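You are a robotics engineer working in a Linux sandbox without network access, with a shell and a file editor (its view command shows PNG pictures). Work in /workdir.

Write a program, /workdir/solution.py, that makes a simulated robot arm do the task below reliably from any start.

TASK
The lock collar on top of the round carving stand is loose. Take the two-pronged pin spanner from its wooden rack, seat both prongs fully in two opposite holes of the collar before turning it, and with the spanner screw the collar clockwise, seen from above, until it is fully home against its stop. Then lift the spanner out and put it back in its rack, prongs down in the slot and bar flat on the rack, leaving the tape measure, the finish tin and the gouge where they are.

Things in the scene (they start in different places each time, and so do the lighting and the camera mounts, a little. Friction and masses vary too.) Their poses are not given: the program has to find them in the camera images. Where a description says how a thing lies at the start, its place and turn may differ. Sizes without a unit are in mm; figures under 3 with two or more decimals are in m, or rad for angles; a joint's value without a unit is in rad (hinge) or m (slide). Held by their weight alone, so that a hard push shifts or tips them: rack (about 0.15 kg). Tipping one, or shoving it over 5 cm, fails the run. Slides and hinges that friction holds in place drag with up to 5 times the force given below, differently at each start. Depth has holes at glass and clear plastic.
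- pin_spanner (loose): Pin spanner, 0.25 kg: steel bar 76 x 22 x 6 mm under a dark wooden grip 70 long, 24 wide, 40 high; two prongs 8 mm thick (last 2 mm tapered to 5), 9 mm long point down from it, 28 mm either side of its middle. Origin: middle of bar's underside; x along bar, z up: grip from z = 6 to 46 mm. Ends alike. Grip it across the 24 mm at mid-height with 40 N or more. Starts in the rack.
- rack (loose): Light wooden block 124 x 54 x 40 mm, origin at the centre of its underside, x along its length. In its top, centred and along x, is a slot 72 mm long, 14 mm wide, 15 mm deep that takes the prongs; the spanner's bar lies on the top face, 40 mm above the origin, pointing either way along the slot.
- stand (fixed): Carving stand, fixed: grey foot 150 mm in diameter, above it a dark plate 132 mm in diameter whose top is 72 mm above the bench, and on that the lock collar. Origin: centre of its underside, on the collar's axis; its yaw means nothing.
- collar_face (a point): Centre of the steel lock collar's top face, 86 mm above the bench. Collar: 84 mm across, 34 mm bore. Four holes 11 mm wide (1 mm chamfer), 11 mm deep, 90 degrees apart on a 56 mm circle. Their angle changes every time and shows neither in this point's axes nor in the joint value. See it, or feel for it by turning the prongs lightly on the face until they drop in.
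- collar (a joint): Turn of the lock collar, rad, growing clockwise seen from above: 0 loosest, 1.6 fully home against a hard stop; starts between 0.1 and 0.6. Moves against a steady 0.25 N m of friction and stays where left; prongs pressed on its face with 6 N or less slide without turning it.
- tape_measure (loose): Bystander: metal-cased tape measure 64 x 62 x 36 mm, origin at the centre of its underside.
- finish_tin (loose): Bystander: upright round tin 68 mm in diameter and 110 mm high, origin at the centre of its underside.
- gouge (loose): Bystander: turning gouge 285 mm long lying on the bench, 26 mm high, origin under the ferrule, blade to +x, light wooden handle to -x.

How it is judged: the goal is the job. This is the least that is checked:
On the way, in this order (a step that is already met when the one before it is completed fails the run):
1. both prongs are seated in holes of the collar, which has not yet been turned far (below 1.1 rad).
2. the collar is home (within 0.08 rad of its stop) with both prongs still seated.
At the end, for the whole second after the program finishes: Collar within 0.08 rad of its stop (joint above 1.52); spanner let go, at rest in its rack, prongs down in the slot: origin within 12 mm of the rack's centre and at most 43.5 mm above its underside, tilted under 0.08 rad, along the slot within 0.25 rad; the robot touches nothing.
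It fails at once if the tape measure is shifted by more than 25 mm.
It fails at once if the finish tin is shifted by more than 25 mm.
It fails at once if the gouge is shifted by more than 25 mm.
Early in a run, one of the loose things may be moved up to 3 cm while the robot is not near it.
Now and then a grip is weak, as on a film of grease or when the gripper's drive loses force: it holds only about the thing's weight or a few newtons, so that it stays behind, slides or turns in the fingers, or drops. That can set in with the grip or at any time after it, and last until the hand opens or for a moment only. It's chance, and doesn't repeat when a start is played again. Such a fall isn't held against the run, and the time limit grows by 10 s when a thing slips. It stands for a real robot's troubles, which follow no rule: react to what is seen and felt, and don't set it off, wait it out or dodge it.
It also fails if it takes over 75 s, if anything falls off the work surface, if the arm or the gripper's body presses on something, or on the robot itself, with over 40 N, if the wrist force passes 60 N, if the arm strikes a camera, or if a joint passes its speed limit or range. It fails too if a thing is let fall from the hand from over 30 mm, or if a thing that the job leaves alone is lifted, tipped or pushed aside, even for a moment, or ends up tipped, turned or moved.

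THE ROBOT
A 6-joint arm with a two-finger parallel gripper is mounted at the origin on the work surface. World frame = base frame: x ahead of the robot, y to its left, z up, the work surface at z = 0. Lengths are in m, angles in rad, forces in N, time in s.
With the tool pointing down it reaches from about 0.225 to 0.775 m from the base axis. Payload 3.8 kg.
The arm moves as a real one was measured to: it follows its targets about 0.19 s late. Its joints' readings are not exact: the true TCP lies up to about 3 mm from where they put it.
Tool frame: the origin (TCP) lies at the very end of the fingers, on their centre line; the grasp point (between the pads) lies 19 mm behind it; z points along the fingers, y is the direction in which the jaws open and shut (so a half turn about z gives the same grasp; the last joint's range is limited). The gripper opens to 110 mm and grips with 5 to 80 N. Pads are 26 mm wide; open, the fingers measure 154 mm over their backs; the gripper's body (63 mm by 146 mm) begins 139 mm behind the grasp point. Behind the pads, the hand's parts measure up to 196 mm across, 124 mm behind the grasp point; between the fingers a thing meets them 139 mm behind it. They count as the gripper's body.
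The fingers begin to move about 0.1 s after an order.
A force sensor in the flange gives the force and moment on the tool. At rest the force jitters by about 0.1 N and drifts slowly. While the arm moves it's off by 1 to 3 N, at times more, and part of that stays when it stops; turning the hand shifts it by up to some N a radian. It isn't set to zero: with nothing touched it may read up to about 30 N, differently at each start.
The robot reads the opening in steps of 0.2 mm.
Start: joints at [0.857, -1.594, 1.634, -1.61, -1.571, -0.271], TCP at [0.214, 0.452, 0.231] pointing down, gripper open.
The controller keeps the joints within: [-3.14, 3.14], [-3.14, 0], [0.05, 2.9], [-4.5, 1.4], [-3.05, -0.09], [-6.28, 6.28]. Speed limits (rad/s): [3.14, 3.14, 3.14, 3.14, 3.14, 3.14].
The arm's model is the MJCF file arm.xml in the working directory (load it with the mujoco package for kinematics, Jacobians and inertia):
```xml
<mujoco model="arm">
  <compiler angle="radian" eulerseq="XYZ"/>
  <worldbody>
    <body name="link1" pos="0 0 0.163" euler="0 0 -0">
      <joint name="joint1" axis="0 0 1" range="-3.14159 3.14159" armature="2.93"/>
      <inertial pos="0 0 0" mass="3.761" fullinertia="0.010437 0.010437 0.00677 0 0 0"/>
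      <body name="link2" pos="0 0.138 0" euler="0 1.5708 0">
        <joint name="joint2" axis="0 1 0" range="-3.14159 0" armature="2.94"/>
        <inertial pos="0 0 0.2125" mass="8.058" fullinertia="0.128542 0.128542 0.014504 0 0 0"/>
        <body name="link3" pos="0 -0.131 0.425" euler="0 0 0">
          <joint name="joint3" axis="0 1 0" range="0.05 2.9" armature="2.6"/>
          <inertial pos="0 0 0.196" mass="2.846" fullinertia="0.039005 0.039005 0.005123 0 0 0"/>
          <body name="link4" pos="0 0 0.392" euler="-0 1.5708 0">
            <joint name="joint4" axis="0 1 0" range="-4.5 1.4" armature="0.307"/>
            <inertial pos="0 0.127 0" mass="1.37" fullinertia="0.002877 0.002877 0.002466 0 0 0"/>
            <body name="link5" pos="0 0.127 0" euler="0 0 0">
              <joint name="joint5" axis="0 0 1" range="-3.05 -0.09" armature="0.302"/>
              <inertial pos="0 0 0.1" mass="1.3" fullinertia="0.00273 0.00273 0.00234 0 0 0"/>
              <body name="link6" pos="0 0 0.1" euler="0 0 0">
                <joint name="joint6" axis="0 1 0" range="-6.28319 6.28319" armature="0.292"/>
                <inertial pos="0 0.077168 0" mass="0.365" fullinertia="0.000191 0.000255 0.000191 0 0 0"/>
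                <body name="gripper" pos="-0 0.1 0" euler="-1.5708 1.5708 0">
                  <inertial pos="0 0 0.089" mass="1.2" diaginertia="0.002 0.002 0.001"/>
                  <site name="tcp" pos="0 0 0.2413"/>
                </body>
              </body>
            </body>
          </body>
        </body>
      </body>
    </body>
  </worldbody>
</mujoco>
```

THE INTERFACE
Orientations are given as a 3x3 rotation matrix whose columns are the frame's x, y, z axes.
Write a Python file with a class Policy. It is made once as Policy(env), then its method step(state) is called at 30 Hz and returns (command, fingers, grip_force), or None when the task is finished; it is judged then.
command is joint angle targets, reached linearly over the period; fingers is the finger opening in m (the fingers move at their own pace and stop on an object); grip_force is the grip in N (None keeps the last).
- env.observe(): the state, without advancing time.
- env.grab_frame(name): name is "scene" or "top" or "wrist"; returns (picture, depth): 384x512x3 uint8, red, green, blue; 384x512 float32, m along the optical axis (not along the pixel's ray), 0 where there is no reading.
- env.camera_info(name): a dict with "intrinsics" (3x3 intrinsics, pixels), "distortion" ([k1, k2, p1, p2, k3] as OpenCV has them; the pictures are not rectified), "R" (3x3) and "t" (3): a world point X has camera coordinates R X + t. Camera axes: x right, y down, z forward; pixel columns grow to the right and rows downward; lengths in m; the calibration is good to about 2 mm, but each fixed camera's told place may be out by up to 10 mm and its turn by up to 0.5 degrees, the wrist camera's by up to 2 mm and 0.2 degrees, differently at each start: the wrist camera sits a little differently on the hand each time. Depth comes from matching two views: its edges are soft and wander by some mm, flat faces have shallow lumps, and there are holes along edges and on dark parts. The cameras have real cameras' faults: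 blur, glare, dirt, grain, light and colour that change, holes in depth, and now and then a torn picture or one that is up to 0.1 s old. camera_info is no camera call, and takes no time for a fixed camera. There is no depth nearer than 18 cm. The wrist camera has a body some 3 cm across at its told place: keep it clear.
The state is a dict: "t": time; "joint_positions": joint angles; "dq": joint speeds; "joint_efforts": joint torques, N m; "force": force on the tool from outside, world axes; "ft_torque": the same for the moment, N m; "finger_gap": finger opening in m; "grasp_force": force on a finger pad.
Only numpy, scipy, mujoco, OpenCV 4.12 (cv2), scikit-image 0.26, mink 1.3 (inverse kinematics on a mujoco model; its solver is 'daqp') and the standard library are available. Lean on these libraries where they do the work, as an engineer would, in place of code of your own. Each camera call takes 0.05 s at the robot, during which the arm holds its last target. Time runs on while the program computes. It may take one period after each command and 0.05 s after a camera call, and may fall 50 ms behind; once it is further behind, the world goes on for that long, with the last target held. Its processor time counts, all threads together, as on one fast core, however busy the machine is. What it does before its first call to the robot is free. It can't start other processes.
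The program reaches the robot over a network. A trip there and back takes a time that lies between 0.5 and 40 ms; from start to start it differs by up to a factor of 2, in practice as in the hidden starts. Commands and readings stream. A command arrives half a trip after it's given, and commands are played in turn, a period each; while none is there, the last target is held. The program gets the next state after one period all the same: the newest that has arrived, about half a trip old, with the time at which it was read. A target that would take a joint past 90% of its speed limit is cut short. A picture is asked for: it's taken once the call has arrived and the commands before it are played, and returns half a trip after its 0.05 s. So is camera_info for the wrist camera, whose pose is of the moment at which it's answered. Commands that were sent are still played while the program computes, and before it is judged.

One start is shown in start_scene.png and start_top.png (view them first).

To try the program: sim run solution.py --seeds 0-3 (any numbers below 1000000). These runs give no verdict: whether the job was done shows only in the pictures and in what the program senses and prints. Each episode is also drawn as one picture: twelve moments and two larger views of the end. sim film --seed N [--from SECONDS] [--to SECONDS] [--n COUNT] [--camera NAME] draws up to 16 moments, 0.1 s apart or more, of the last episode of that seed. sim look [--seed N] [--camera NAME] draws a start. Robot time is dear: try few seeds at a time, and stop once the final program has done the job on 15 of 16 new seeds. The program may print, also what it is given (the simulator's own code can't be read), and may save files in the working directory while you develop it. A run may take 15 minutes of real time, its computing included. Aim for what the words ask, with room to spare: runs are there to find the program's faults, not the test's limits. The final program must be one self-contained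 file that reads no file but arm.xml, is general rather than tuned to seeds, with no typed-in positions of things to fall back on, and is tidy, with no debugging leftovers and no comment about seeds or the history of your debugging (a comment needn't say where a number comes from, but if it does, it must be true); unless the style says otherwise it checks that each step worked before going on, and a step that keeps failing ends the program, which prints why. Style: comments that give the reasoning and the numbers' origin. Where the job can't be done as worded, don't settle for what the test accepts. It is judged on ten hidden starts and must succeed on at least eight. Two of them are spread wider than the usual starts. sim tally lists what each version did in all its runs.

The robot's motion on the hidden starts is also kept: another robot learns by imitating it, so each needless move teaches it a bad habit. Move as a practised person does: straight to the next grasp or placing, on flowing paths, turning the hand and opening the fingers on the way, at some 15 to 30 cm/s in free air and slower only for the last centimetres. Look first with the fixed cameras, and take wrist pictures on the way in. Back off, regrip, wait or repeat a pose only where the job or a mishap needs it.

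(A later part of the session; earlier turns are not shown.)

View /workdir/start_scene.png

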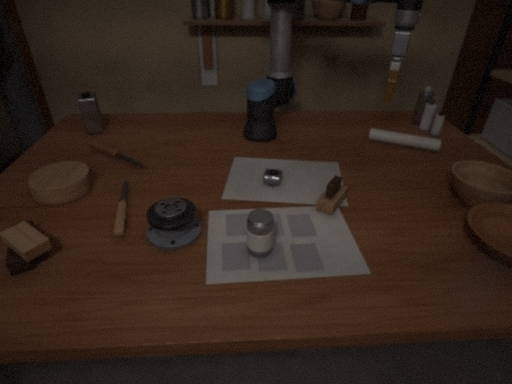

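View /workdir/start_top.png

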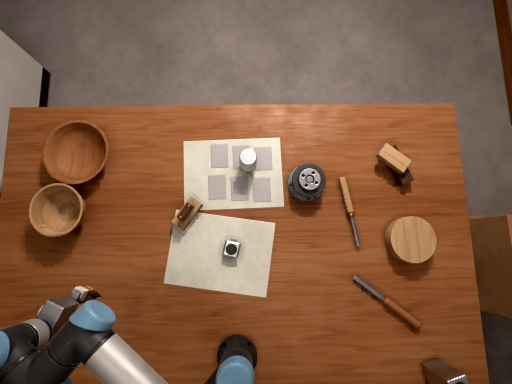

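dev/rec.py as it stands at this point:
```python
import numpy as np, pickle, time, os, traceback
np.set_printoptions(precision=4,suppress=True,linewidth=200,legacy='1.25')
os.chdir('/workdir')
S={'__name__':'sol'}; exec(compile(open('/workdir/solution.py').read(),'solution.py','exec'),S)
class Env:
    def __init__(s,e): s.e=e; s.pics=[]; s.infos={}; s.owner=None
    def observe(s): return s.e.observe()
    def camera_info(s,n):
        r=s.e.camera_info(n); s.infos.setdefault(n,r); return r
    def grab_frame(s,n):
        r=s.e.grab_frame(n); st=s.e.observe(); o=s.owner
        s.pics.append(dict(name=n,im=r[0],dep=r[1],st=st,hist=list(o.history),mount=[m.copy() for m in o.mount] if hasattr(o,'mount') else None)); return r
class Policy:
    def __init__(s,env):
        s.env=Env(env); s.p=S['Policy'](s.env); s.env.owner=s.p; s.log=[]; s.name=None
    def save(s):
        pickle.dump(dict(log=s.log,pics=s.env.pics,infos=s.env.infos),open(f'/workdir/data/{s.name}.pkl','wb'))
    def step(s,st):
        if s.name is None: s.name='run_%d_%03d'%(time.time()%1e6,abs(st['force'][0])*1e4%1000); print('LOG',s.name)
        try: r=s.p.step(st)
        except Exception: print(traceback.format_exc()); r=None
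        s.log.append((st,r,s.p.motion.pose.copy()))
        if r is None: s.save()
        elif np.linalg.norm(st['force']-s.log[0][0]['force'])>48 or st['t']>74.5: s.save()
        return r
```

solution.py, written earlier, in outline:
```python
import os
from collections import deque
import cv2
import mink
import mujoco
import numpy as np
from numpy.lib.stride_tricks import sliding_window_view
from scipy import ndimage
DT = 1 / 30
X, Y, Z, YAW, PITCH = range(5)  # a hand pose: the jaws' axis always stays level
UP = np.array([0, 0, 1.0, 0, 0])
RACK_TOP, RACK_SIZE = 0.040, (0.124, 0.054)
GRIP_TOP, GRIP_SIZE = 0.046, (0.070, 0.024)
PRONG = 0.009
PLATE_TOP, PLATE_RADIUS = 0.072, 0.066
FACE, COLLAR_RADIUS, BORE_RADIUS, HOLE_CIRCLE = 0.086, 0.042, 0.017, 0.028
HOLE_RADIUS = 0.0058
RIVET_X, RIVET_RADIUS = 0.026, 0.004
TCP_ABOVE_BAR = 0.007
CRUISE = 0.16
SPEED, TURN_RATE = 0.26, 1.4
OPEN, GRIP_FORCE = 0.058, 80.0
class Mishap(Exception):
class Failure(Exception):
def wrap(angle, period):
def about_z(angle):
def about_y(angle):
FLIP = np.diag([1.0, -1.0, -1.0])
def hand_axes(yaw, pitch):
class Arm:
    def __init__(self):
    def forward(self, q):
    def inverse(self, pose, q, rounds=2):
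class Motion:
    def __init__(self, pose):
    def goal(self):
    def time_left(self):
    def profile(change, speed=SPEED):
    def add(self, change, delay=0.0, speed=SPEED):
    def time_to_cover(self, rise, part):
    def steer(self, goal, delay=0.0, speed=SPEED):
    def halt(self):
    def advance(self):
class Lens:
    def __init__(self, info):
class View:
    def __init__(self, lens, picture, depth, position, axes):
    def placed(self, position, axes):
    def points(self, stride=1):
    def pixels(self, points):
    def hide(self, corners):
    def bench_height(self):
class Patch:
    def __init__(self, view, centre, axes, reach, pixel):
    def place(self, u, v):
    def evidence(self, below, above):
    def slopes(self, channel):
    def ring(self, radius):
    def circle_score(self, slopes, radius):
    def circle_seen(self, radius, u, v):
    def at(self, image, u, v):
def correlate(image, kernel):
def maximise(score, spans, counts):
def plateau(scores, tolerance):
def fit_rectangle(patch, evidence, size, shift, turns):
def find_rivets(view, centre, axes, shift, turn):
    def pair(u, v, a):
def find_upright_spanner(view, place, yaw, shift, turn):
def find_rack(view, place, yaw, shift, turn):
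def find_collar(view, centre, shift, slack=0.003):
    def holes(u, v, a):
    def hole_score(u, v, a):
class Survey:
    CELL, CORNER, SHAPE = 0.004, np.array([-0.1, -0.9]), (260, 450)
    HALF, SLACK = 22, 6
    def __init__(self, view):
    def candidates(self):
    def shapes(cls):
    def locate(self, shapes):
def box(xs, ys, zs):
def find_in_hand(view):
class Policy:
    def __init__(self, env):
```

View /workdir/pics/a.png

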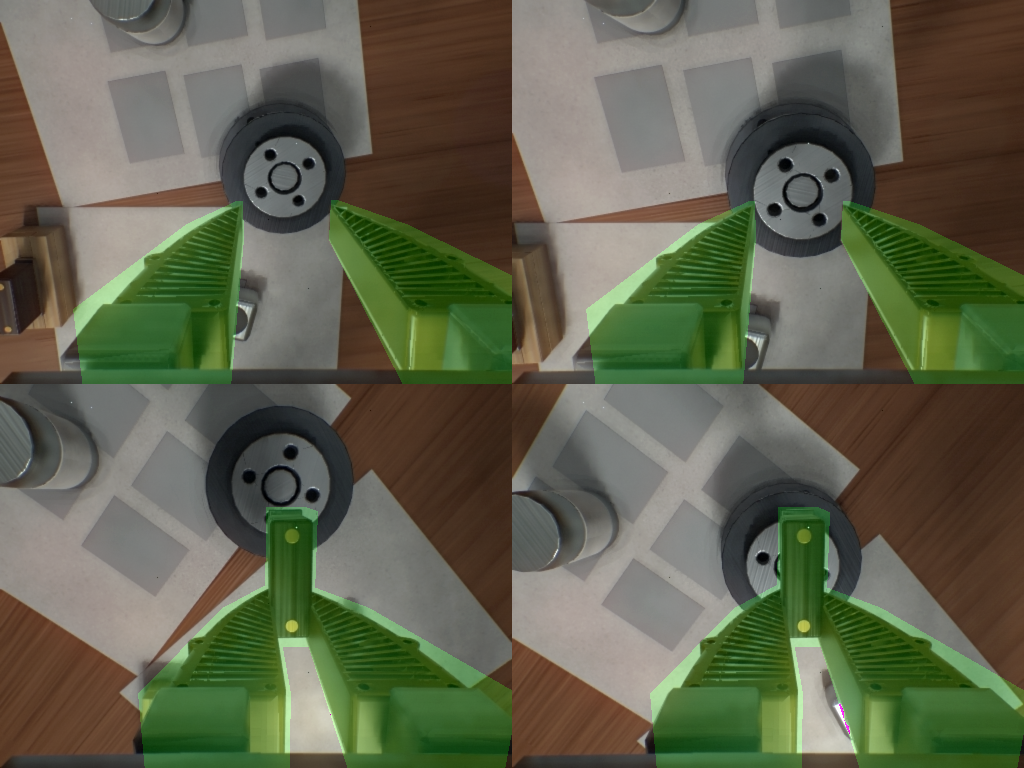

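```bash
cd /workdir; time sim run dev/rec.py --seeds 0-2
```

```text
seed 0: ran (18.09 s, 0.14 s of it while the program computed)
  peaks (forces smoothed over 0.04 s; joint_speed as a share of its limit): {'wrist_N': 12.06, 'joint_speed': 0.43}
  printed:
    LOG run_218383_054
      0.0 s: top [0.0085 0.582  0.242  0.    ] [ 0.0076  0.658  -0.122   0.2618]
      0.0 s: top collar (array([0.5812, 0.2422, 0.086 ]), 0.3763366199612773, 4.0, 0.37128964, 0.9080138)
      3.1 s: view age 0.0 level -0.0012
      3.1 s: spanner (array([ 0.6549, -0.1194,  0.04  ]), -2.7797932657906435)
      3.8 s: view age 0.0 level -0.0022
      3.8 s: spanner (array([ 0.6526, -0.1204,  0.04  ]), -2.772385858383236)
      3.8 s: change True [-0.0023 -0.001   0.      0.0074  0.    ]
      4.7 s: closed 0.021736000000000002 79.99097387030645
      4.8 s: view age 0.0 level -0.0011
      4.8 s: in hand (array([ 0.    , -0.0014, -0.0365]), -0.0018448043149522884, 0.5181909)
      4.8 s: z error -0.0023087639291754433 -0.00112951315390597
      5.7 s: view age 0.033 level 0.0039
      5.7 s: in hand (array([-0.    , -0.0014, -0.0389]), -0.00296806126963664, 0.51327837)
      6.8 s: view age 0.0 level 0.001
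      6.8 s: in hand (array([-0.    , -0.0014, -0.0389]), -0.0031791079190417446, 0.51259625)
      6.8 s: collar (array([0.5707, 0.2404, 0.086 ]), 0.3981532356112064, 4.0, 0.2614841, 0.80566067)
      7.5 s: view age 0.0 level -0.0001
      7.5 s: in hand (array([ 0.0001, -0.0014, -0.0389]), -0.00479215399705995, 0.4679643)
      7.5 s: collar (array([0.5723, 0.2409, 0.086 ]), 0.41451569734865323, 1.5, 0.60863876, 0.43129835)
      7.5 s: change True [0.0016 0.0005 0.     0.002  0.    ]
      8.8 s: seat gap -0.00014163138827193167
     11.6 s: stop 1.5671640119561134 0.7213039431927557 1.20363933891979
     11.7 s: held 2.304774885115946
     12.9 s: view age 0.0 level 0.0003
     12.9 s: in hand (array([ 0.0002, -0.0016, -0.0388]), -0.009510770761314452, 0.30494642)
     14.1 s: view age 0.0 level 0.0008
     14.1 s: in hand (array([ 0.0003, -0.0014, -0.0389]), -0.003511930578185177, 0.5380581)
     14.1 s: rack (array([ 0.6526, -0.1178,  0.04  ]), -2.803399839155836, 0.9733983) was [ 0.658 -0.122  0.04 ] -2.879793265790644
     14.8 s: view age 0.0 level -0.0014
     14.8 s: in hand (array([ 0.0001, -0.0014, -0.0388]), -0.007937787031233181, 0.537758)
     14.8 s: rack (array([ 0.6515, -0.1199,  0.04  ]), -2.8272527562190146, 0.2112253) was [ 0.658 -0.122  0.04 ] -2.879793265790644
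     14.8 s: change True [0. 0. 0. 0. 0.]
     15.5 s: rack gap 0.00844116311392478
     16.8 s: view age 0.0 level 0.0007
     16.8 s: end (array([ 0.6526, -0.1233,  0.04  ]), -2.8853488213461995) (array([ 0.651 , -0.1214,  0.04  ]), -2.8002071923361007, 0.41210854)
seed 1: ran (15.02 s, 0.06 s of it while the program computed)
  peaks (forces smoothed over 0.04 s; joint_speed as a share of its limit): {'wrist_N': 19.73, 'joint_speed': 0.29}
  printed:
    LOG run_218383_724
      0.0 s: top [ 0.0109  0.558  -0.066   0.    ] [0.008  0.458  0.258  3.0107]
      0.0 s: top collar (array([ 0.5554, -0.0655,  0.086 ]), 0.41451569734865323, 4.0, 0.45844314, 0.96807635)
      1.4 s: view age 0.0 level -0.0026
      1.4 s: spanner (array([0.4664, 0.2488, 0.04  ]), -3.272492347489368)
      2.1 s: view age 0.033 level 0.0012
      2.1 s: spanner (array([0.4641, 0.2488, 0.04  ]), -3.2650849400819606)
      2.1 s: change True [-0.0023  0.      0.      0.0074  0.    ]
      3.0 s: closed 0.021736000000000002 81.47276878153207
      3.1 s: view age 0.0 level -0.0022
      3.1 s: in hand (array([-0.0007,  0.0004, -0.0362]), -0.002500857541935561, 0.39567515)
      3.1 s: z error -0.0025371656588646097 -0.002193666094405078
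      4.0 s: view age 0.0 level 0.0012
      4.0 s: in hand (array([-0.0008,  0.0006, -0.0389]), -0.003944175825348067, 0.3918671)
      4.8 s: view age 0.0 level 0.0005
      4.8 s: in hand (array([-0.0008,  0.0007, -0.0388]), -0.002612241193742798, 0.35419455)
      4.8 s: collar (array([ 0.5674, -0.0755,  0.086 ]), 0.4199698512611356, 4.0, 0.4738097, 0.91476053)
      5.5 s: view age 0.0 level 0.0002
      5.5 s: in hand (array([-0.0008,  0.0006, -0.0388]), -0.0028905897436244045, 0.33359545)
      5.5 s: collar (array([ 0.5639, -0.0752,  0.086 ]), 0.3981532356112064, 1.3007193, 0.561935, 0.3853875)
      5.5 s: change True [-0.0034  0.0003  0.     -0.0021  0.    ]
      6.8 s: seat gap -0.00012966843836835495
      8.6 s: stop 1.2000471667104602 1.058373896853516 1.6307355713802256
      8.8 s: held 2.6681197998736788
     10.0 s: view age 0.0 level 0.0014
     10.0 s: in hand (array([-0.001 ,  0.0002, -0.0388]), -0.004351266447711094, 0.456989)
     11.1 s: view age 0.0 level 0.0005
     11.1 s: in hand (array([-0.0007,  0.0003, -0.0389]), -0.002986581910366687, 0.42126963)
     11.1 s: rack (array([0.468 , 0.2482, 0.04  ]), -3.2651016223141625, 0.38101402) was [0.458 0.258 0.04 ] -3.2724923474893677
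     11.9 s: view age 0.0 level -0.0019
     11.9 s: in hand (array([-0.0007,  0.0004, -0.0388]), -0.003338445852342214, 0.40768567)
     11.9 s: rack (array([0.4683, 0.2491, 0.04  ]), -3.2765792158530602, 0.35016182) was [0.458 0.258 0.04 ] -3.2724923474893677
     11.9 s: change True [0. 0. 0. 0. 0.]
     12.5 s: rack gap 0.008754705922693388
     13.7 s: view age 0.0 level 0.0002
     13.7 s: end None (array([0.468 , 0.2482, 0.04  ]), -3.2560747149703078, 0.43646172)
seed 2: ran (16.01 s)
  peaks (forces smoothed over 0.04 s; joint_speed as a share of its limit): {'wrist_N': 12.59, 'joint_speed': 0.34}
  printed:
    LOG run_218383_929
      0.0 s: top [0.0089 0.574  0.13   0.    ] [ 0.0061  0.674  -0.102   2.4871]
      0.0 s: top collar (array([0.5736, 0.1286, 0.086 ]), 0.04363323129985829, 4.0, 0.543656, 0.8734573)
      2.9 s: view age 0.0 level -0.0041
      2.9 s: spanner (array([ 0.6681, -0.1009,  0.04  ]), -0.6230169880163924)
      3.6 s: view age 0.033 level 0.0003
      3.6 s: spanner (array([ 0.6673, -0.1012,  0.04  ]), -0.6156095806089851)
      3.6 s: change True [-0.0008 -0.0002  0.      0.0074  0.    ]
      4.5 s: closed 0.021736000000000002 79.99730049014033
      4.6 s: view age 0.0 level -0.0038
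      4.6 s: in hand (array([ 0.0016, -0.0016, -0.0348]), -0.0024733609994059026, 0.45429298)
      4.6 s: z error -0.003980384260263675 -0.00376716129125218
      5.5 s: view age 0.0 level -0.0007
      5.5 s: in hand (array([ 0.0017, -0.0017, -0.0388]), -0.0024364889014076244, 0.44695488)
      6.0 s: view age 0.0 level -0.0005
      6.0 s: in hand (array([ 0.0017, -0.0018, -0.0389]), -0.003661338655238589, 0.4659037)
      6.0 s: collar (array([0.5661, 0.1312, 0.086 ]), 0.07635815477475191, 4.0, 0.46502474, 0.90850747)
      6.8 s: view age 0.0 level -0.0007
      6.8 s: in hand (array([ 0.0018, -0.0018, -0.0389]), -0.004750603608582938, 0.49308372)
      6.8 s: collar (array([0.5679, 0.1309, 0.086 ]), 0.06544984694978741, 1.6305103, 0.5012553, 0.42636168)
      6.8 s: change True [ 0.0018 -0.0003  0.     -0.0016  0.    ]
      8.1 s: seat gap -0.00011827981558172607
     10.0 s: stop 1.2382320099478077 0.3418729659969665 0.7229057254405269
     10.1 s: held 1.990934943203007
     11.3 s: view age 0.0 level -0.0002
     11.3 s: in hand (array([ 0.0016, -0.0018, -0.0389]), -0.0006744800682239268, 0.4592152)
     12.1 s: view age 0.0 level -0.0002
     12.1 s: in hand (array([ 0.0016, -0.0017, -0.0389]), -0.002669592338919875, 0.45946354)
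     12.1 s: rack (array([ 0.6778, -0.1031,  0.04  ]), -0.6537293239405912, 0.0) was [ 0.674 -0.102  0.04 ] -0.6544984694978737
     12.8 s: view age 0.0 level -0.0008
     12.8 s: in hand (array([ 0.0017, -0.0017, -0.0389]), -0.0016430242862528345, 0.46022442)
     12.8 s: rack (array([ 0.6664, -0.1014,  0.04  ]), -0.6007207363769796, 0.3195658) was [ 0.674 -0.102  0.04 ] -0.6544984694978737
     12.8 s: change True [0. 0. 0. 0. 0.]
     13.5 s: rack gap 0.0078061886927297194
     14.7 s: view age 0.0 level -0.0007
     14.7 s: end (array([ 0.6705, -0.1039,  0.04  ]), -0.5582021732015775) (array([ 0.6674, -0.1018,  0.04  ]), -0.5988478438146106, 0.48899782)
seed 0 drawn, picture: /workdir/pics/film_13_0.png
seed 1 drawn, picture: /workdir/pics/film_13_1.png
seed 2 drawn, picture: /workdir/pics/film_13_2.png
3 run

real	1m5.655s
user	0m0.093s
sys	0m0.005s
```

```bash
cd /workdir; cat > dev/lg.py <<'E'
import sys; sys.path.insert(0,'/workdir')
from solution import *
import glob,pickle
np.set_printoptions(precision=1,suppress=True,linewidth=200,legacy='1.25',floatmode='fixed')
d=pickle.load(open(glob.glob(f'data/*{sys.argv[1]}*.pkl')[0],'rb')); a,b=map(float,sys.argv[2:4]); k=int(sys.argv[4]) if len(sys.argv)>4 else 1
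arm=Arm(); z=None
for st,r,pose in d['log'][::k]:
    if a<=st['t']<=b:
        p,R=arm.forward(st['joint_positions'])
        if z is None: z=st
        print(f"{st['t']:.2f}",pose[:3]*1000,f"{pose[3]:.3f}",(p-pose[:3])*1000,f"{wrap(np.arctan2(R[0,1],-R[1,1])-pose[3],2*np.pi):.3f}",st['force']-z['force'],' '.join('%.2f'%x for x in st['ft_torque']-z['ft_torque']),f"| {st['finger_gap']*1000:.1f} {st['grasp_force']:.1f}")
E
python dev/lg.py 383_724 5.4 10; cat > dev/t3.py <<'E'
import sys; sys.path.insert(0,'/workdir')
from solution import *
import glob,pickle
arm=Arm()
for f in sorted(glob.glob('data/run_*')):
    d=pickle.load(open(f,'rb'))
    for p in d['pics']:
        if p['name']=='wrist':
            v=(arm.forward(p['st']['joint_positions']+p['st']['dq']*1e-3)[0]-arm.forward(p['st']['joint_positions'])[0])*1e3
            print(round(p['hist'][-1]['t'],4),round(p['st']['t']-p['hist'][-1]['t'],4),v.round(3))
    print()
E
python dev/t3.py
```

```text
5.40 [566.9 -76.2 129.1] -2.722 [-2.7  8.2 27.0] -0.014 [0.0 0.0 0.0] 0.00 0.00 0.00 | 21.7 80.0
5.43 [566.9 -76.2 123.3] -2.722 [-1.9  5.9 30.6] -0.011 [ 0.3  0.4 -0.2] 0.04 0.02 0.00 | 21.7 80.0
5.47 [566.8 -76.2 118.1] -2.722 [-1.3  4.3 32.9] -0.008 [-0.2  1.0  0.3] 0.08 0.02 0.00 | 21.7 80.0
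5.58 [566.5 -76.2 113.7] -2.722 [-0.0  1.4 24.4] -0.003 [ 0.4  1.1 -1.7] 0.16 0.05 0.00 | 21.7 80.0
5.61 [565.9 -76.1 110.2] -2.722 [ 0.6  1.0 24.1] -0.001 [-0.4  1.7 -2.2] 0.19 0.09 -0.00 | 21.7 80.0
5.64 [565.2 -76.0 107.6] -2.723 [ 1.3  0.7 23.4] -0.000 [ 0.2  1.5 -1.3] 0.20 0.09 -0.00 | 21.7 80.0
5.67 [564.4 -76.0 106.0] -2.723 [ 2.2  0.3 22.0] 0.000 [ 0.3  1.8 -0.4] 0.19 0.04 -0.01 | 21.7 80.0
5.71 [563.9 -75.9 104.5] -2.723 [ 2.8  0.1 20.1] 0.001 [-0.0  1.2 -1.3] 0.19 0.03 -0.00 | 21.7 80.0
5.74 [563.5 -75.9 103.6] -2.724 [ 3.0 -0.0 17.8] 0.001 [-0.1  1.8 -0.9] 0.20 0.04 0.00 | 21.7 80.0
5.78 [563.5 -75.9 102.9] -2.724 [ 2.8 -0.0 15.1] 0.001 [-0.2  1.9 -1.3] 0.21 0.04 -0.01 | 21.7 80.0
5.81 [563.5 -75.9 102.4] -2.724 [ 2.3 -0.0 12.6] 0.001 [-0.3  1.2 -1.6] 0.22 0.06 -0.00 | 21.7 80.0
5.84 [563.5 -75.9 101.9] -2.724 [ 1.8 -0.1 10.4] 0.001 [ 0.3  1.3 -1.3] 0.21 0.07 -0.01 | 21.7 80.0
5.88 [563.5 -75.9 101.5] -2.724 [1.4 0.0 8.6] 0.001 [-0.4  1.3 -1.5] 0.22 0.09 -0.01 | 21.7 80.0
5.91 [563.5 -75.9 101.0] -2.724 [ 1.0 -0.0  7.1] 0.001 [-0.5  2.0 -1.7] 0.22 0.09 -0.01 | 21.7 80.0
5.94 [563.5 -75.9 100.5] -2.724 [0.7 0.0 6.1] 0.000 [-0.5  1.7 -1.2] 0.22 0.10 -0.01 | 21.7 80.0
5.97 [563.5 -75.9 100.1] -2.724 [0.4 0.0 5.2] 0.000 [-0.9  1.6 -1.2] 0.21 0.09 -0.00 | 21.7 80.0
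6.01 [563.5 -75.9  99.6] -2.724 [0.3 0.0 4.7] 0.000 [-0.4  1.6 -1.1] 0.21 0.09 0.00 | 21.7 80.0
6.04 [563.5 -75.9  99.1] -2.724 [0.2 0.0 4.3] 0.000 [-0.0  1.2 -0.8] 0.22 0.08 -0.00 | 21.7 80.0
6.08 [563.5 -75.9  98.7] -2.724 [0.1 0.1 3.9] 0.000 [-0.1  1.3 -0.6] 0.22 0.09 -0.00 | 21.7 80.0
6.11 [563.5 -75.9  98.2] -2.724 [-0.0  0.0  3.7] 0.000 [-0.3  1.8 -0.8] 0.22 0.08 -0.00 | 21.7 80.0
6.14 [563.5 -75.9  97.7] -2.724 [-0.1  0.1  3.5] 0.000 [-0.3  1.6 -0.9] 0.22 0.07 -0.01 | 21.7 80.0
6.17 [563.5 -75.9  97.3] -2.724 [-0.0  0.0  3.5] 0.000 [-0.5  1.5 -0.9] 0.22 0.08 -0.01 | 21.7 80.0
6.21 [563.5 -75.9  96.8] -2.724 [-0.1  0.1  3.4] 0.000 [-0.3  1.6 -0.6] 0.21 0.07 -0.01 | 21.7 80.0
6.24 [563.5 -75.9  96.3] -2.724 [-0.1  0.1  3.3] 0.000 [-0.2  1.5 -0.7] 0.22 0.07 -0.01 | 21.7 80.0
6.28 [563.5 -75.9  95.9] -2.724 [-0.2  0.1  3.2] 0.000 [-0.4  1.6 -0.5] 0.22 0.08 -0.01 | 21.7 80.0
6.31 [563.5 -75.9  95.4] -2.724 [-0.1  0.1  3.2] -0.000 [-0.2  1.5 -0.7] 0.21 0.07 -0.00 | 21.7 80.0
6.34 [563.5 -75.9  94.9] -2.724 [-0.2  0.0  3.2] -0.000 [-0.7  1.9 -1.0] 0.21 0.08 -0.00 | 21.7 80.0
6.38 [563.5 -75.9  94.5] -2.724 [-0.1  0.1  3.2] 0.000 [-0.7  1.8 -0.8] 0.22 0.07 -0.01 | 21.7 80.0
6.41 [563.5 -75.9  94.0] -2.724 [-0.1  0.0  3.2] -0.000 [-0.5  1.5 -0.6] 0.22 0.08 -0.00 | 21.7 80.0
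6.44 [563.5 -75.9  93.5] -2.724 [-0.2  0.1  3.2] 0.000 [-0.1  1.8 -0.9] 0.22 0.08 -0.01 | 21.7 80.0
6.47 [563.5 -75.9  93.4] -2.724 [-0.2  0.1  2.8] 0.000 [ 0.3  1.6 -0.8] 0.22 0.07 -0.00 | 21.7 80.0
6.51 [563.5 -75.9  93.2] -2.724 [-0.2  0.1  2.6] -0.000 [ 0.3  1.4 -0.7] 0.22 0.08 -0.00 | 21.7 80.0
6.54 [563.5 -75.9  93.0] -2.724 [-0.2  0.1  2.2] -0.000 [-0.3  1.7 -0.9] 0.22 0.08 -0.00 | 21.7 80.0
6.58 [563.5 -75.9  92.9] -2.724 [-0.1  0.1  2.0] -0.000 [-0.4  1.8 -0.6] 0.22 0.07 -0.00 | 21.7 80.0
6.61 [563.5 -75.9  92.7] -2.724 [-0.2  0.0  1.8] 0.000 [ 0.0  1.7 -1.1] 0.21 0.07 -0.01 | 21.7 80.0
6.64 [563.5 -75.9  92.5] -2.724 [-0.2  0.1  1.5] -0.000 [-0.1  1.5 -0.8] 0.22 0.07 -0.00 | 21.7 80.0
6.67 [563.5 -75.9  92.4] -2.724 [-0.1  0.1  1.4] 0.000 [ 0.1  1.4 -1.0] 0.22 0.08 -0.01 | 21.7 80.0
6.71 [563.5 -75.9  92.2] -2.724 [-0.2  0.0  1.3] -0.000 [-0.3  1.6 -0.5] 0.22 0.07 -0.00 | 21.7 80.0
6.74 [563.5 -75.9  92.0] -2.724 [-0.2  0.0  1.2] -0.000 [-0.6  1.5  1.8] 0.28 0.17 0.01 | 21.7 80.0
6.78 [563.5 -75.9  91.9] -2.724 [-0.1  0.0  1.3] 0.000 [-0.7  1.7  4.1] 0.32 0.20 0.01 | 21.7 80.0
6.81 [563.5 -75.9  92.7] -2.729 [ 0.1 -0.0  0.4] 0.005 [-0.7  2.2  5.6] 0.37 0.30 -0.01 | 21.7 80.0
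6.84 [563.5 -75.9  92.7] -2.739 [ 0.1 -0.1  0.3] 0.015 [-1.6  2.0  7.6] 0.43 0.44 -0.00 | 21.7 80.0
6.88 [563.5 -75.9  92.8] -2.754 [ 0.2 -0.0  0.2] 0.030 [-1.6  2.3  9.4] 0.47 0.55 -0.01 | 21.7 80.0
6.91 [563.4 -75.9  92.8] -2.774 [ 0.3 -0.1  0.2] 0.050 [-1.7  2.0  9.9] 0.48 0.60 0.02 | 21.7 80.0
6.94 [563.4 -75.8  92.8] -2.799 [ 0.4 -0.2  0.3] 0.073 [-0.7  2.2  8.2] 0.39 0.35 0.03 | 21.7 80.0
6.97 [563.4 -75.8  92.8] -2.829 [ 0.4 -0.1  0.3] 0.100 [-0.7  1.7  7.2] 0.33 0.15 0.03 | 21.7 80.0
7.01 [563.4 -75.8  92.8] -2.859 [ 0.4 -0.2  0.2] 0.125 [-0.1  1.2  6.5] 0.27 0.09 0.03 | 21.7 80.0
7.04 [563.4 -75.8  92.8] -2.889 [ 0.4 -0.2  0.3] 0.146 [-0.2  0.8  5.7] -0.03 0.13 0.06 | 21.7 80.0
7.08 [563.4 -75.8  92.8] -2.919 [ 0.3 -0.3  0.3] 0.163 [-0.7 -0.8  5.8] -0.57 0.13 0.10 | 21.7 80.0
7.11 [563.4 -75.8  92.8] -2.949 [ 0.3 -0.5  0.3] 0.177 [-2.5 -0.9  6.0] -0.77 0.70 0.53 | 21.7 80.0
7.14 [563.4 -75.8  92.8] -2.979 [ 0.2 -0.6  0.3] 0.188 [-2.2 -1.1  5.9] -0.71 0.58 1.03 | 21.7 80.3
7.17 [563.4 -75.8  92.8] -3.009 [ 0.2 -0.5  0.3] 0.197 [-2.4 -0.9  5.3] -0.68 0.58 1.03 | 21.7 80.3
7.21 [563.3 -75.8  92.8] -3.039 [ 0.2 -0.5  0.3] 0.203 [-2.6 -1.4  5.2] -0.62 0.57 1.03 | 21.7 80.3
7.24 [563.3 -75.8  92.8] -3.069 [ 0.2 -0.4  0.3] 0.207 [-2.3 -1.0  4.8] -0.55 0.55 1.04 | 21.7 80.3
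7.28 [563.3 -75.8  92.8] -3.099 [ 0.2 -0.4  0.3] 0.210 [-2.2 -1.2  5.0] -0.48 0.54 1.05 | 21.7 80.3
7.31 [563.3 -75.7  92.8] -3.129 [ 0.2 -0.4  0.3] 0.212 [-2.7 -0.4  5.8] -0.40 0.52 1.04 | 21.7 80.3
7.34 [563.3 -75.7  92.8] -3.159 [ 0.2 -0.3  0.3] 0.214 [-2.8  0.2  5.4] -0.33 0.51 1.04 | 21.7 80.3
7.38 [563.3 -75.7  92.8] -3.189 [ 0.2 -0.3  0.3] 0.215 [-2.8  0.1  5.4] -0.26 0.50 1.05 | 21.7 80.3
7.41 [563.3 -75.7  92.8] -3.219 [ 0.2 -0.3  0.3] 0.216 [-2.8  0.0  5.5] -0.18 0.47 1.05 | 21.7 80.3
7.44 [563.2 -75.7  92.8] -3.249 [ 0.2 -0.2  0.3] 0.217 [-3.1  0.9  5.5] -0.10 0.43 1.05 | 21.7 80.3
7.47 [563.2 -75.7  92.8] -3.279 [ 0.2 -0.2  0.3] 0.217 [-2.6  1.0  5.8] -0.04 0.41 1.05 | 21.7 80.3
7.51 [563.2 -75.6  92.8] -3.309 [ 0.3 -0.3  0.3] 0.218 [-3.1  0.7  5.6] 0.01 0.42 1.05 | 21.7 80.3
7.54 [563.2 -75.6  92.8] -3.339 [ 0.2 -0.2  0.3] 0.218 [-3.1  1.4  5.2] 0.10 0.36 1.05 | 21.7 80.3
7.58 [563.2 -75.6  92.8] -3.369 [ 0.2 -0.2  0.3] 0.218 [-2.8  1.6  5.2] 0.16 0.34 1.06 | 21.7 80.3
7.61 [563.2 -75.6  92.8] -3.399 [ 0.3 -0.1  0.3] 0.218 [-2.8  2.2  4.7] 0.21 0.28 1.05 | 21.7 80.3
7.64 [563.2 -75.6  92.8] -3.429 [ 0.3 -0.2  0.3] 0.218 [-2.8  1.9  5.1] 0.28 0.25 1.05 | 21.7 80.3
7.67 [563.2 -75.5  92.8] -3.459 [ 0.3 -0.1  0.3] 0.218 [-2.4  1.9  4.9] 0.33 0.20 1.06 | 21.7 80.3
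7.71 [563.2 -75.5  92.8] -3.489 [ 0.2 -0.1  0.2] 0.219 [-2.4  2.8  5.0] 0.37 0.17 1.05 | 21.7 80.3
7.74 [563.2 -75.5  92.8] -3.519 [ 0.2 -0.1  0.3] 0.218 [-2.6  2.5  5.7] 0.42 0.12 1.05 | 21.7 80.3
7.78 [563.2 -75.5  92.8] -3.549 [ 0.3 -0.1  0.3] 0.219 [-2.4  3.0  5.1] 0.48 0.07 1.05 | 21.7 80.3
7.81 [563.2 -75.4  92.8] -3.579 [ 0.3 -0.1  0.3] 0.219 [-2.5  3.6  4.9] 0.52 0.02 1.05 | 21.7 80.3
7.84 [563.2 -75.4  92.8] -3.609 [ 0.3 -0.1  0.3] 0.219 [-2.9  4.2  4.7] 0.56 -0.02 1.05 | 21.7 80.3
7.88 [563.2 -75.4  92.8] -3.639 [ 0.3 -0.0  0.3] 0.219 [-2.2  3.8  4.2] 0.60 -0.06 1.05 | 21.7 80.3
7.91 [563.2 -75.3  92.8] -3.669 [ 0.3 -0.0  0.3] 0.219 [-2.4  3.7  4.5] 0.63 -0.10 1.06 | 21.7 80.3
7.94 [563.2 -75.3  92.8] -3.699 [ 0.3 -0.0  0.3] 0.219 [-1.9  3.8  4.9] 0.66 -0.16 1.05 | 21.7 80.3
7.97 [563.2 -75.3  92.8] -3.726 [ 0.3 -0.0  0.2] 0.216 [-1.8  4.3  4.4] 0.69 -0.21 1.05 | 21.7 80.3
8.01 [563.2 -75.2  92.8] -3.751 [0.4 0.0 0.3] 0.211 [-2.4  4.8  4.4] 0.72 -0.28 1.05 | 21.7 80.3
8.04 [563.2 -75.2  92.8] -3.773 [0.3 0.0 0.3] 0.203 [-2.5  4.4  3.9] 0.74 -0.35 1.06 | 21.7 80.3
8.07 [563.2 -75.1  92.8] -3.792 [ 0.4 -0.0  0.3] 0.192 [-2.3  5.3  4.1] 0.76 -0.40 1.05 | 21.7 80.3
8.11 [563.1 -75.1  92.8] -3.809 [0.4 0.0 0.3] 0.180 [-1.7  4.9  3.8] 0.78 -0.47 1.05 | 21.7 80.3
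8.14 [563.1 -75.1  92.8] -3.823 [0.4 0.0 0.3] 0.165 [-1.4  5.3  4.0] 0.78 -0.54 1.04 | 21.7 80.3
8.18 [563.1 -75.0  92.8] -3.836 [0.4 0.0 0.3] 0.152 [-1.5  5.3  3.8] 0.78 -0.61 1.05 | 21.7 80.3
8.21 [563.1 -75.0  92.8] -3.849 [ 0.5 -0.0  0.3] 0.140 [-1.5  5.7  2.7] 0.77 -0.68 1.04 | 21.7 80.3
8.24 [563.1 -74.9  92.8] -3.863 [0.5 0.0 0.3] 0.130 [-1.7  5.5  3.1] 0.77 -0.73 1.03 | 21.7 80.3
8.28 [563.1 -74.9  92.8] -3.876 [0.5 0.0 0.3] 0.122 [-1.8  5.2  3.1] 0.75 -0.78 1.04 | 21.7 80.3
8.31 [563.1 -74.9  92.8] -3.889 [ 0.5 -0.0  0.4] 0.115 [-1.3  5.6  3.4] 0.72 -0.83 1.04 | 21.7 80.3
8.34 [563.1 -74.8  92.8] -3.903 [0.5 0.0 0.3] 0.111 [-0.4  4.8  2.9] 0.70 -0.89 1.03 | 21.7 80.3
8.38 [563.1 -74.8  92.8] -3.916 [ 0.5 -0.0  0.3] 0.107 [-1.0  5.2  3.4] 0.67 -0.94 1.03 | 21.7 80.3
8.41 [563.1 -74.8  92.8] -3.929 [ 0.5 -0.0  0.3] 0.105 [-0.7  5.5  3.0] 0.66 -0.92 1.03 | 21.7 80.3
8.44 [563.1 -74.7  92.8] -3.943 [ 0.5 -0.0  0.3] 0.103 [-0.9  5.5  2.5] 0.61 -1.00 1.03 | 21.7 80.3
8.47 [563.2 -74.7  92.8] -3.956 [ 0.5 -0.0  0.4] 0.101 [-0.4  5.3  2.4] 0.59 -1.04 1.03 | 21.7 80.3
8.51 [563.2 -74.7  92.8] -3.969 [ 0.5 -0.0  0.3] 0.100 [-0.4  5.0  2.8] 0.56 -1.08 1.03 | 21.7 80.3
8.54 [563.2 -74.6  92.8] -3.983 [ 0.5 -0.0  0.3] 0.100 [-0.7  5.5  2.4] 0.55 -1.08 1.03 | 21.7 80.3
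8.57 [563.2 -74.6  92.8] -3.996 [ 0.6 -0.0  0.4] 0.099 [-0.6  4.9  2.7] 0.52 -0.98 1.13 | 21.7 80.3
8.61 [563.2 -74.5  92.8] -4.009 [ 0.5 -0.1  0.4] 0.099 [-1.4  5.8  3.4] 0.56 -0.77 1.48 | 21.9 80.7
8.64 [563.2 -74.5  92.8] -4.009 [ 0.5 -0.0  0.4] 0.086 [-1.3  4.8  3.3] 0.35 -0.87 1.78 | 21.9 81.3
8.68 [563.2 -74.5  92.8] -4.009 [ 0.5 -0.1  0.4] 0.072 [-1.5  4.7  3.0] 0.28 -0.82 2.06 | 22.0 81.9
8.71 [563.2 -74.5  92.7] -4.009 [ 0.5 -0.1  0.4] 0.059 [-1.5  4.3  3.1] 0.21 -0.76 2.35 | 22.2 82.7
8.74 [563.1 -74.5  92.7] -4.009 [ 0.5 -0.1  0.4] 0.047 [-1.1  3.9  3.1] 0.05 -0.80 2.59 | 22.3 83.5
8.78 [563.1 -74.4  92.7] -3.998 [ 0.5 -0.1  0.4] 0.025 [-1.9  4.4  3.0] 0.10 -0.64 2.74 | 22.5 84.2
8.81 [563.1 -74.4  92.7] -3.986 [ 0.5 -0.1  0.4] 0.005 [-1.2  4.1  3.4] -0.09 -0.76 2.85 | 22.5 84.7
8.84 [563.1 -74.4  92.7] -3.974 [ 0.5 -0.1  0.4] -0.014 [-1.4  3.5  3.6] -0.14 -0.77 2.95 | 22.6 85.2
8.88 [563.1 -74.4  92.7] -3.963 [ 0.6 -0.0  0.4] -0.029 [-1.5  3.4  3.5] -0.22 -0.80 2.95 | 22.6 85.4
8.91 [563.1 -74.4  92.7] -3.951 [ 0.5 -0.0  0.3] -0.043 [-1.6  3.4  3.2] -0.20 -0.75 2.99 | 22.6 85.6
8.94 [563.1 -74.4  92.7] -3.939 [ 0.6 -0.0  0.4] -0.053 [-1.8  3.2  3.5] -0.22 -0.77 2.91 | 22.6 85.3
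8.97 [563.1 -74.4  92.7] -3.928 [ 0.6 -0.0  0.4] -0.060 [-1.8  3.5  3.1] -0.23 -0.79 2.76 | 22.6 84.7
9.01 [563.1 -74.4  92.7] -3.916 [ 0.6 -0.0  0.4] -0.066 [-1.6  3.4  3.1] -0.21 -0.80 2.54 | 22.5 83.9
9.04 [563.0 -74.4  92.7] -3.904 [ 0.6 -0.1  0.4] -0.071 [-1.3  3.3  3.0] -0.19 -0.82 2.27 | 22.5 82.9
9.07 [563.0 -74.4  92.7] -3.893 [ 0.6 -0.0  0.4] -0.074 [-1.4  3.3  3.2] -0.15 -0.84 1.95 | 22.3 82.0
9.11 [563.0 -74.4  92.7] -3.881 [ 0.6 -0.0  0.4] -0.077 [-1.1  3.1  3.3] -0.09 -0.87 1.59 | 22.3 81.1
9.14 [563.0 -74.4  92.7] -3.869 [ 0.6 -0.0  0.4] -0.079 [-1.0  4.0  3.7] -0.01 -0.86 1.18 | 22.2 80.3
9.18 [563.0 -74.4  92.7] -3.858 [ 0.6 -0.1  0.5] -0.080 [-0.8  3.9  3.4] 0.03 -0.89 0.96 | 22.0 80.0
9.21 [563.0 -74.4  92.7] -3.846 [ 0.6 -0.1  0.4] -0.081 [-1.2  4.1  3.8] 0.08 -0.88 0.79 | 22.0 79.9
9.24 [563.0 -74.4  92.7] -3.834 [ 0.6 -0.1  0.4] -0.082 [-1.1  4.4  3.7] 0.13 -0.86 0.62 | 21.9 79.8
9.28 [563.0 -74.4  92.7] -3.823 [ 0.6 -0.1  0.4] -0.083 [-1.5  4.7  3.3] 0.18 -0.84 0.43 | 21.9 79.8
9.31 [563.0 -74.4  92.7] -3.823 [ 0.6 -0.1  0.4] -0.072 [-1.5  5.0  3.8] 0.30 -0.71 0.22 | 21.7 79.8
9.34 [563.0 -74.4  92.9] -3.823 [ 0.6 -0.0  0.2] -0.060 [-2.7  4.7  4.6] 0.38 -0.43 -0.00 | 21.7 79.9
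9.38 [563.0 -74.4  93.3] -3.823 [ 0.4 -0.1 -0.2] -0.049 [-4.1  3.5  5.7] 0.23 0.03 -0.03 | 21.7 79.9
9.41 [563.0 -74.4  94.2] -3.823 [ 0.4 -0.1 -1.1] -0.038 [-3.9  4.6  5.5] 0.21 0.05 -0.03 | 21.7 79.9
9.44 [563.0 -74.4  95.7] -3.823 [ 0.3 -0.1 -2.6] -0.029 [-4.1  4.1  5.2] 0.19 0.05 -0.03 | 21.7 79.9
9.47 [563.0 -74.4  98.0] -3.823 [ 0.3 -0.1 -4.9] -0.022 [-3.6  3.8  4.2] 0.17 0.00 -0.02 | 21.7 79.9
9.51 [563.0 -74.4 101.3] -3.823 [ 0.2 -0.1 -8.1] -0.016 [-3.6  3.8  1.8] 0.14 -0.03 -0.02 | 21.7 79.9
9.54 [563.0 -74.4 105.5] -3.823 [  0.0  -0.0 -12.2] -0.012 [-3.7  4.3 -1.3] 0.17 0.11 -0.01 | 21.7 79.9
9.57 [563.0 -74.4 110.6] -3.823 [ -0.1   0.0 -17.0] -0.009 [-3.9  4.4 -1.3] 0.20 0.13 -0.01 | 21.7 79.9
9.61 [563.0 -74.4 116.6] -3.823 [ -0.3   0.1 -22.1] -0.006 [-4.1  4.4 -1.6] 0.19 0.13 -0.01 | 21.7 79.9
9.64 [563.0 -74.4 123.0] -3.823 [ -0.3   0.1 -27.2] -0.005 [-3.9  3.9 -2.2] 0.18 0.12 -0.01 | 21.7 79.9
9.68 [563.0 -74.4 129.7] -3.823 [ -0.3   0.1 -31.9] -0.003 [-3.4  4.4 -2.4] 0.18 0.11 -0.02 | 21.7 79.9
9.71 [562.9 -74.2 136.1] -3.822 [ -0.3  -0.1 -35.7] -0.003 [-3.8  4.5 -2.1] 0.19 0.12 -0.01 | 21.7 79.9
9.74 [562.8 -73.8 142.1] -3.822 [ -0.1  -0.5 -38.2] -0.003 [-3.7  4.0 -1.5] 0.19 0.12 -0.00 | 21.7 79.9
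9.78 [562.5 -72.9 147.2] -3.820 [  0.2  -1.4 -39.3] -0.004 [-4.5  4.0 -1.8] 0.19 0.12 -0.00 | 21.7 79.9
9.81 [562.1 -71.5 151.4] -3.818 [  0.8  -2.8 -38.7] -0.006 [-3.5  3.7 -1.3] 0.18 0.11 -0.01 | 21.7 79.9
9.84 [561.3 -69.2 154.7] -3.814 [  1.6  -5.1 -36.7] -0.009 [-3.8  3.8 -1.1] 0.16 0.10 -0.01 | 21.7 79.9
9.88 [560.4 -66.1 157.0] -3.809 [  2.6  -8.1 -33.6] -0.014 [-3.8  4.0 -0.9] 0.13 0.10 -0.00 | 21.7 79.9
9.91 [559.1 -62.1 158.5] -3.802 [  3.9 -11.9 -29.6] -0.020 [-3.9  3.6 -0.9] 0.11 0.09 0.00 | 21.7 79.9
3.025 0.0917 [ 0.153 -0.201 -0.025]
3.75 0.0917 [ 0.016 -0.017 -0.178]
4.7417 0.0916 [-0.001 -0.001  0.001]
5.6333 0.1 [-0.031  0.167  0.141]
6.6667 0.1 [-0.049  0.246  0.001]
7.4333 0.0917 [-0.008  0.018 -0.135]
12.7917 0.0916 [ 0.012 -0.036  0.137]
14.0167 0.0916 [ 0.057 -0.25  -0.001]
14.7417 0.1 [ 0.001 -0.023 -0.201]
16.675 0.1 [-0.001  0.     0.016]

1.325 0.075 [ 0.193 -0.156 -0.058]
2.0333 0.0834 [ 0.016 -0.019 -0.183]
2.9833 0.0834 [ 0.     0.    -0.001]
3.8667 0.0833 [ 0.049 -0.161  0.141]
4.7167 0.0833 [ 0.069 -0.242  0.001]
5.4667 0.075 [ 0.006 -0.019 -0.134]
9.9083 0.0834 [-0.011  0.036  0.13 ]
11.0583 0.0834 [-0.075  0.234  0.002]
11.775 0.0833 [-0.012  0.022 -0.198]
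13.625 0.0833 [-0.001  0.     0.018]

2.8333 0.0834 [ 0.161 -0.197 -0.025]
3.55 0.0833 [ 0.016 -0.02  -0.18 ]
4.5333 0.0834 [ 0. -0.  0.]
5.4167 0.0833 [-0.063  0.157  0.146]
5.9667 0.0833 [-0.097  0.234  0.002]
6.7167 0.0833 [-0.01   0.017 -0.134]
11.2 0.0833 [ 0.016 -0.032  0.134]
11.9833 0.0834 [ 0.104 -0.227 -0.001]
12.7 0.0833 [ 0.008 -0.023 -0.201]
14.6167 0.075 [0.    0.002 0.02 ]
```

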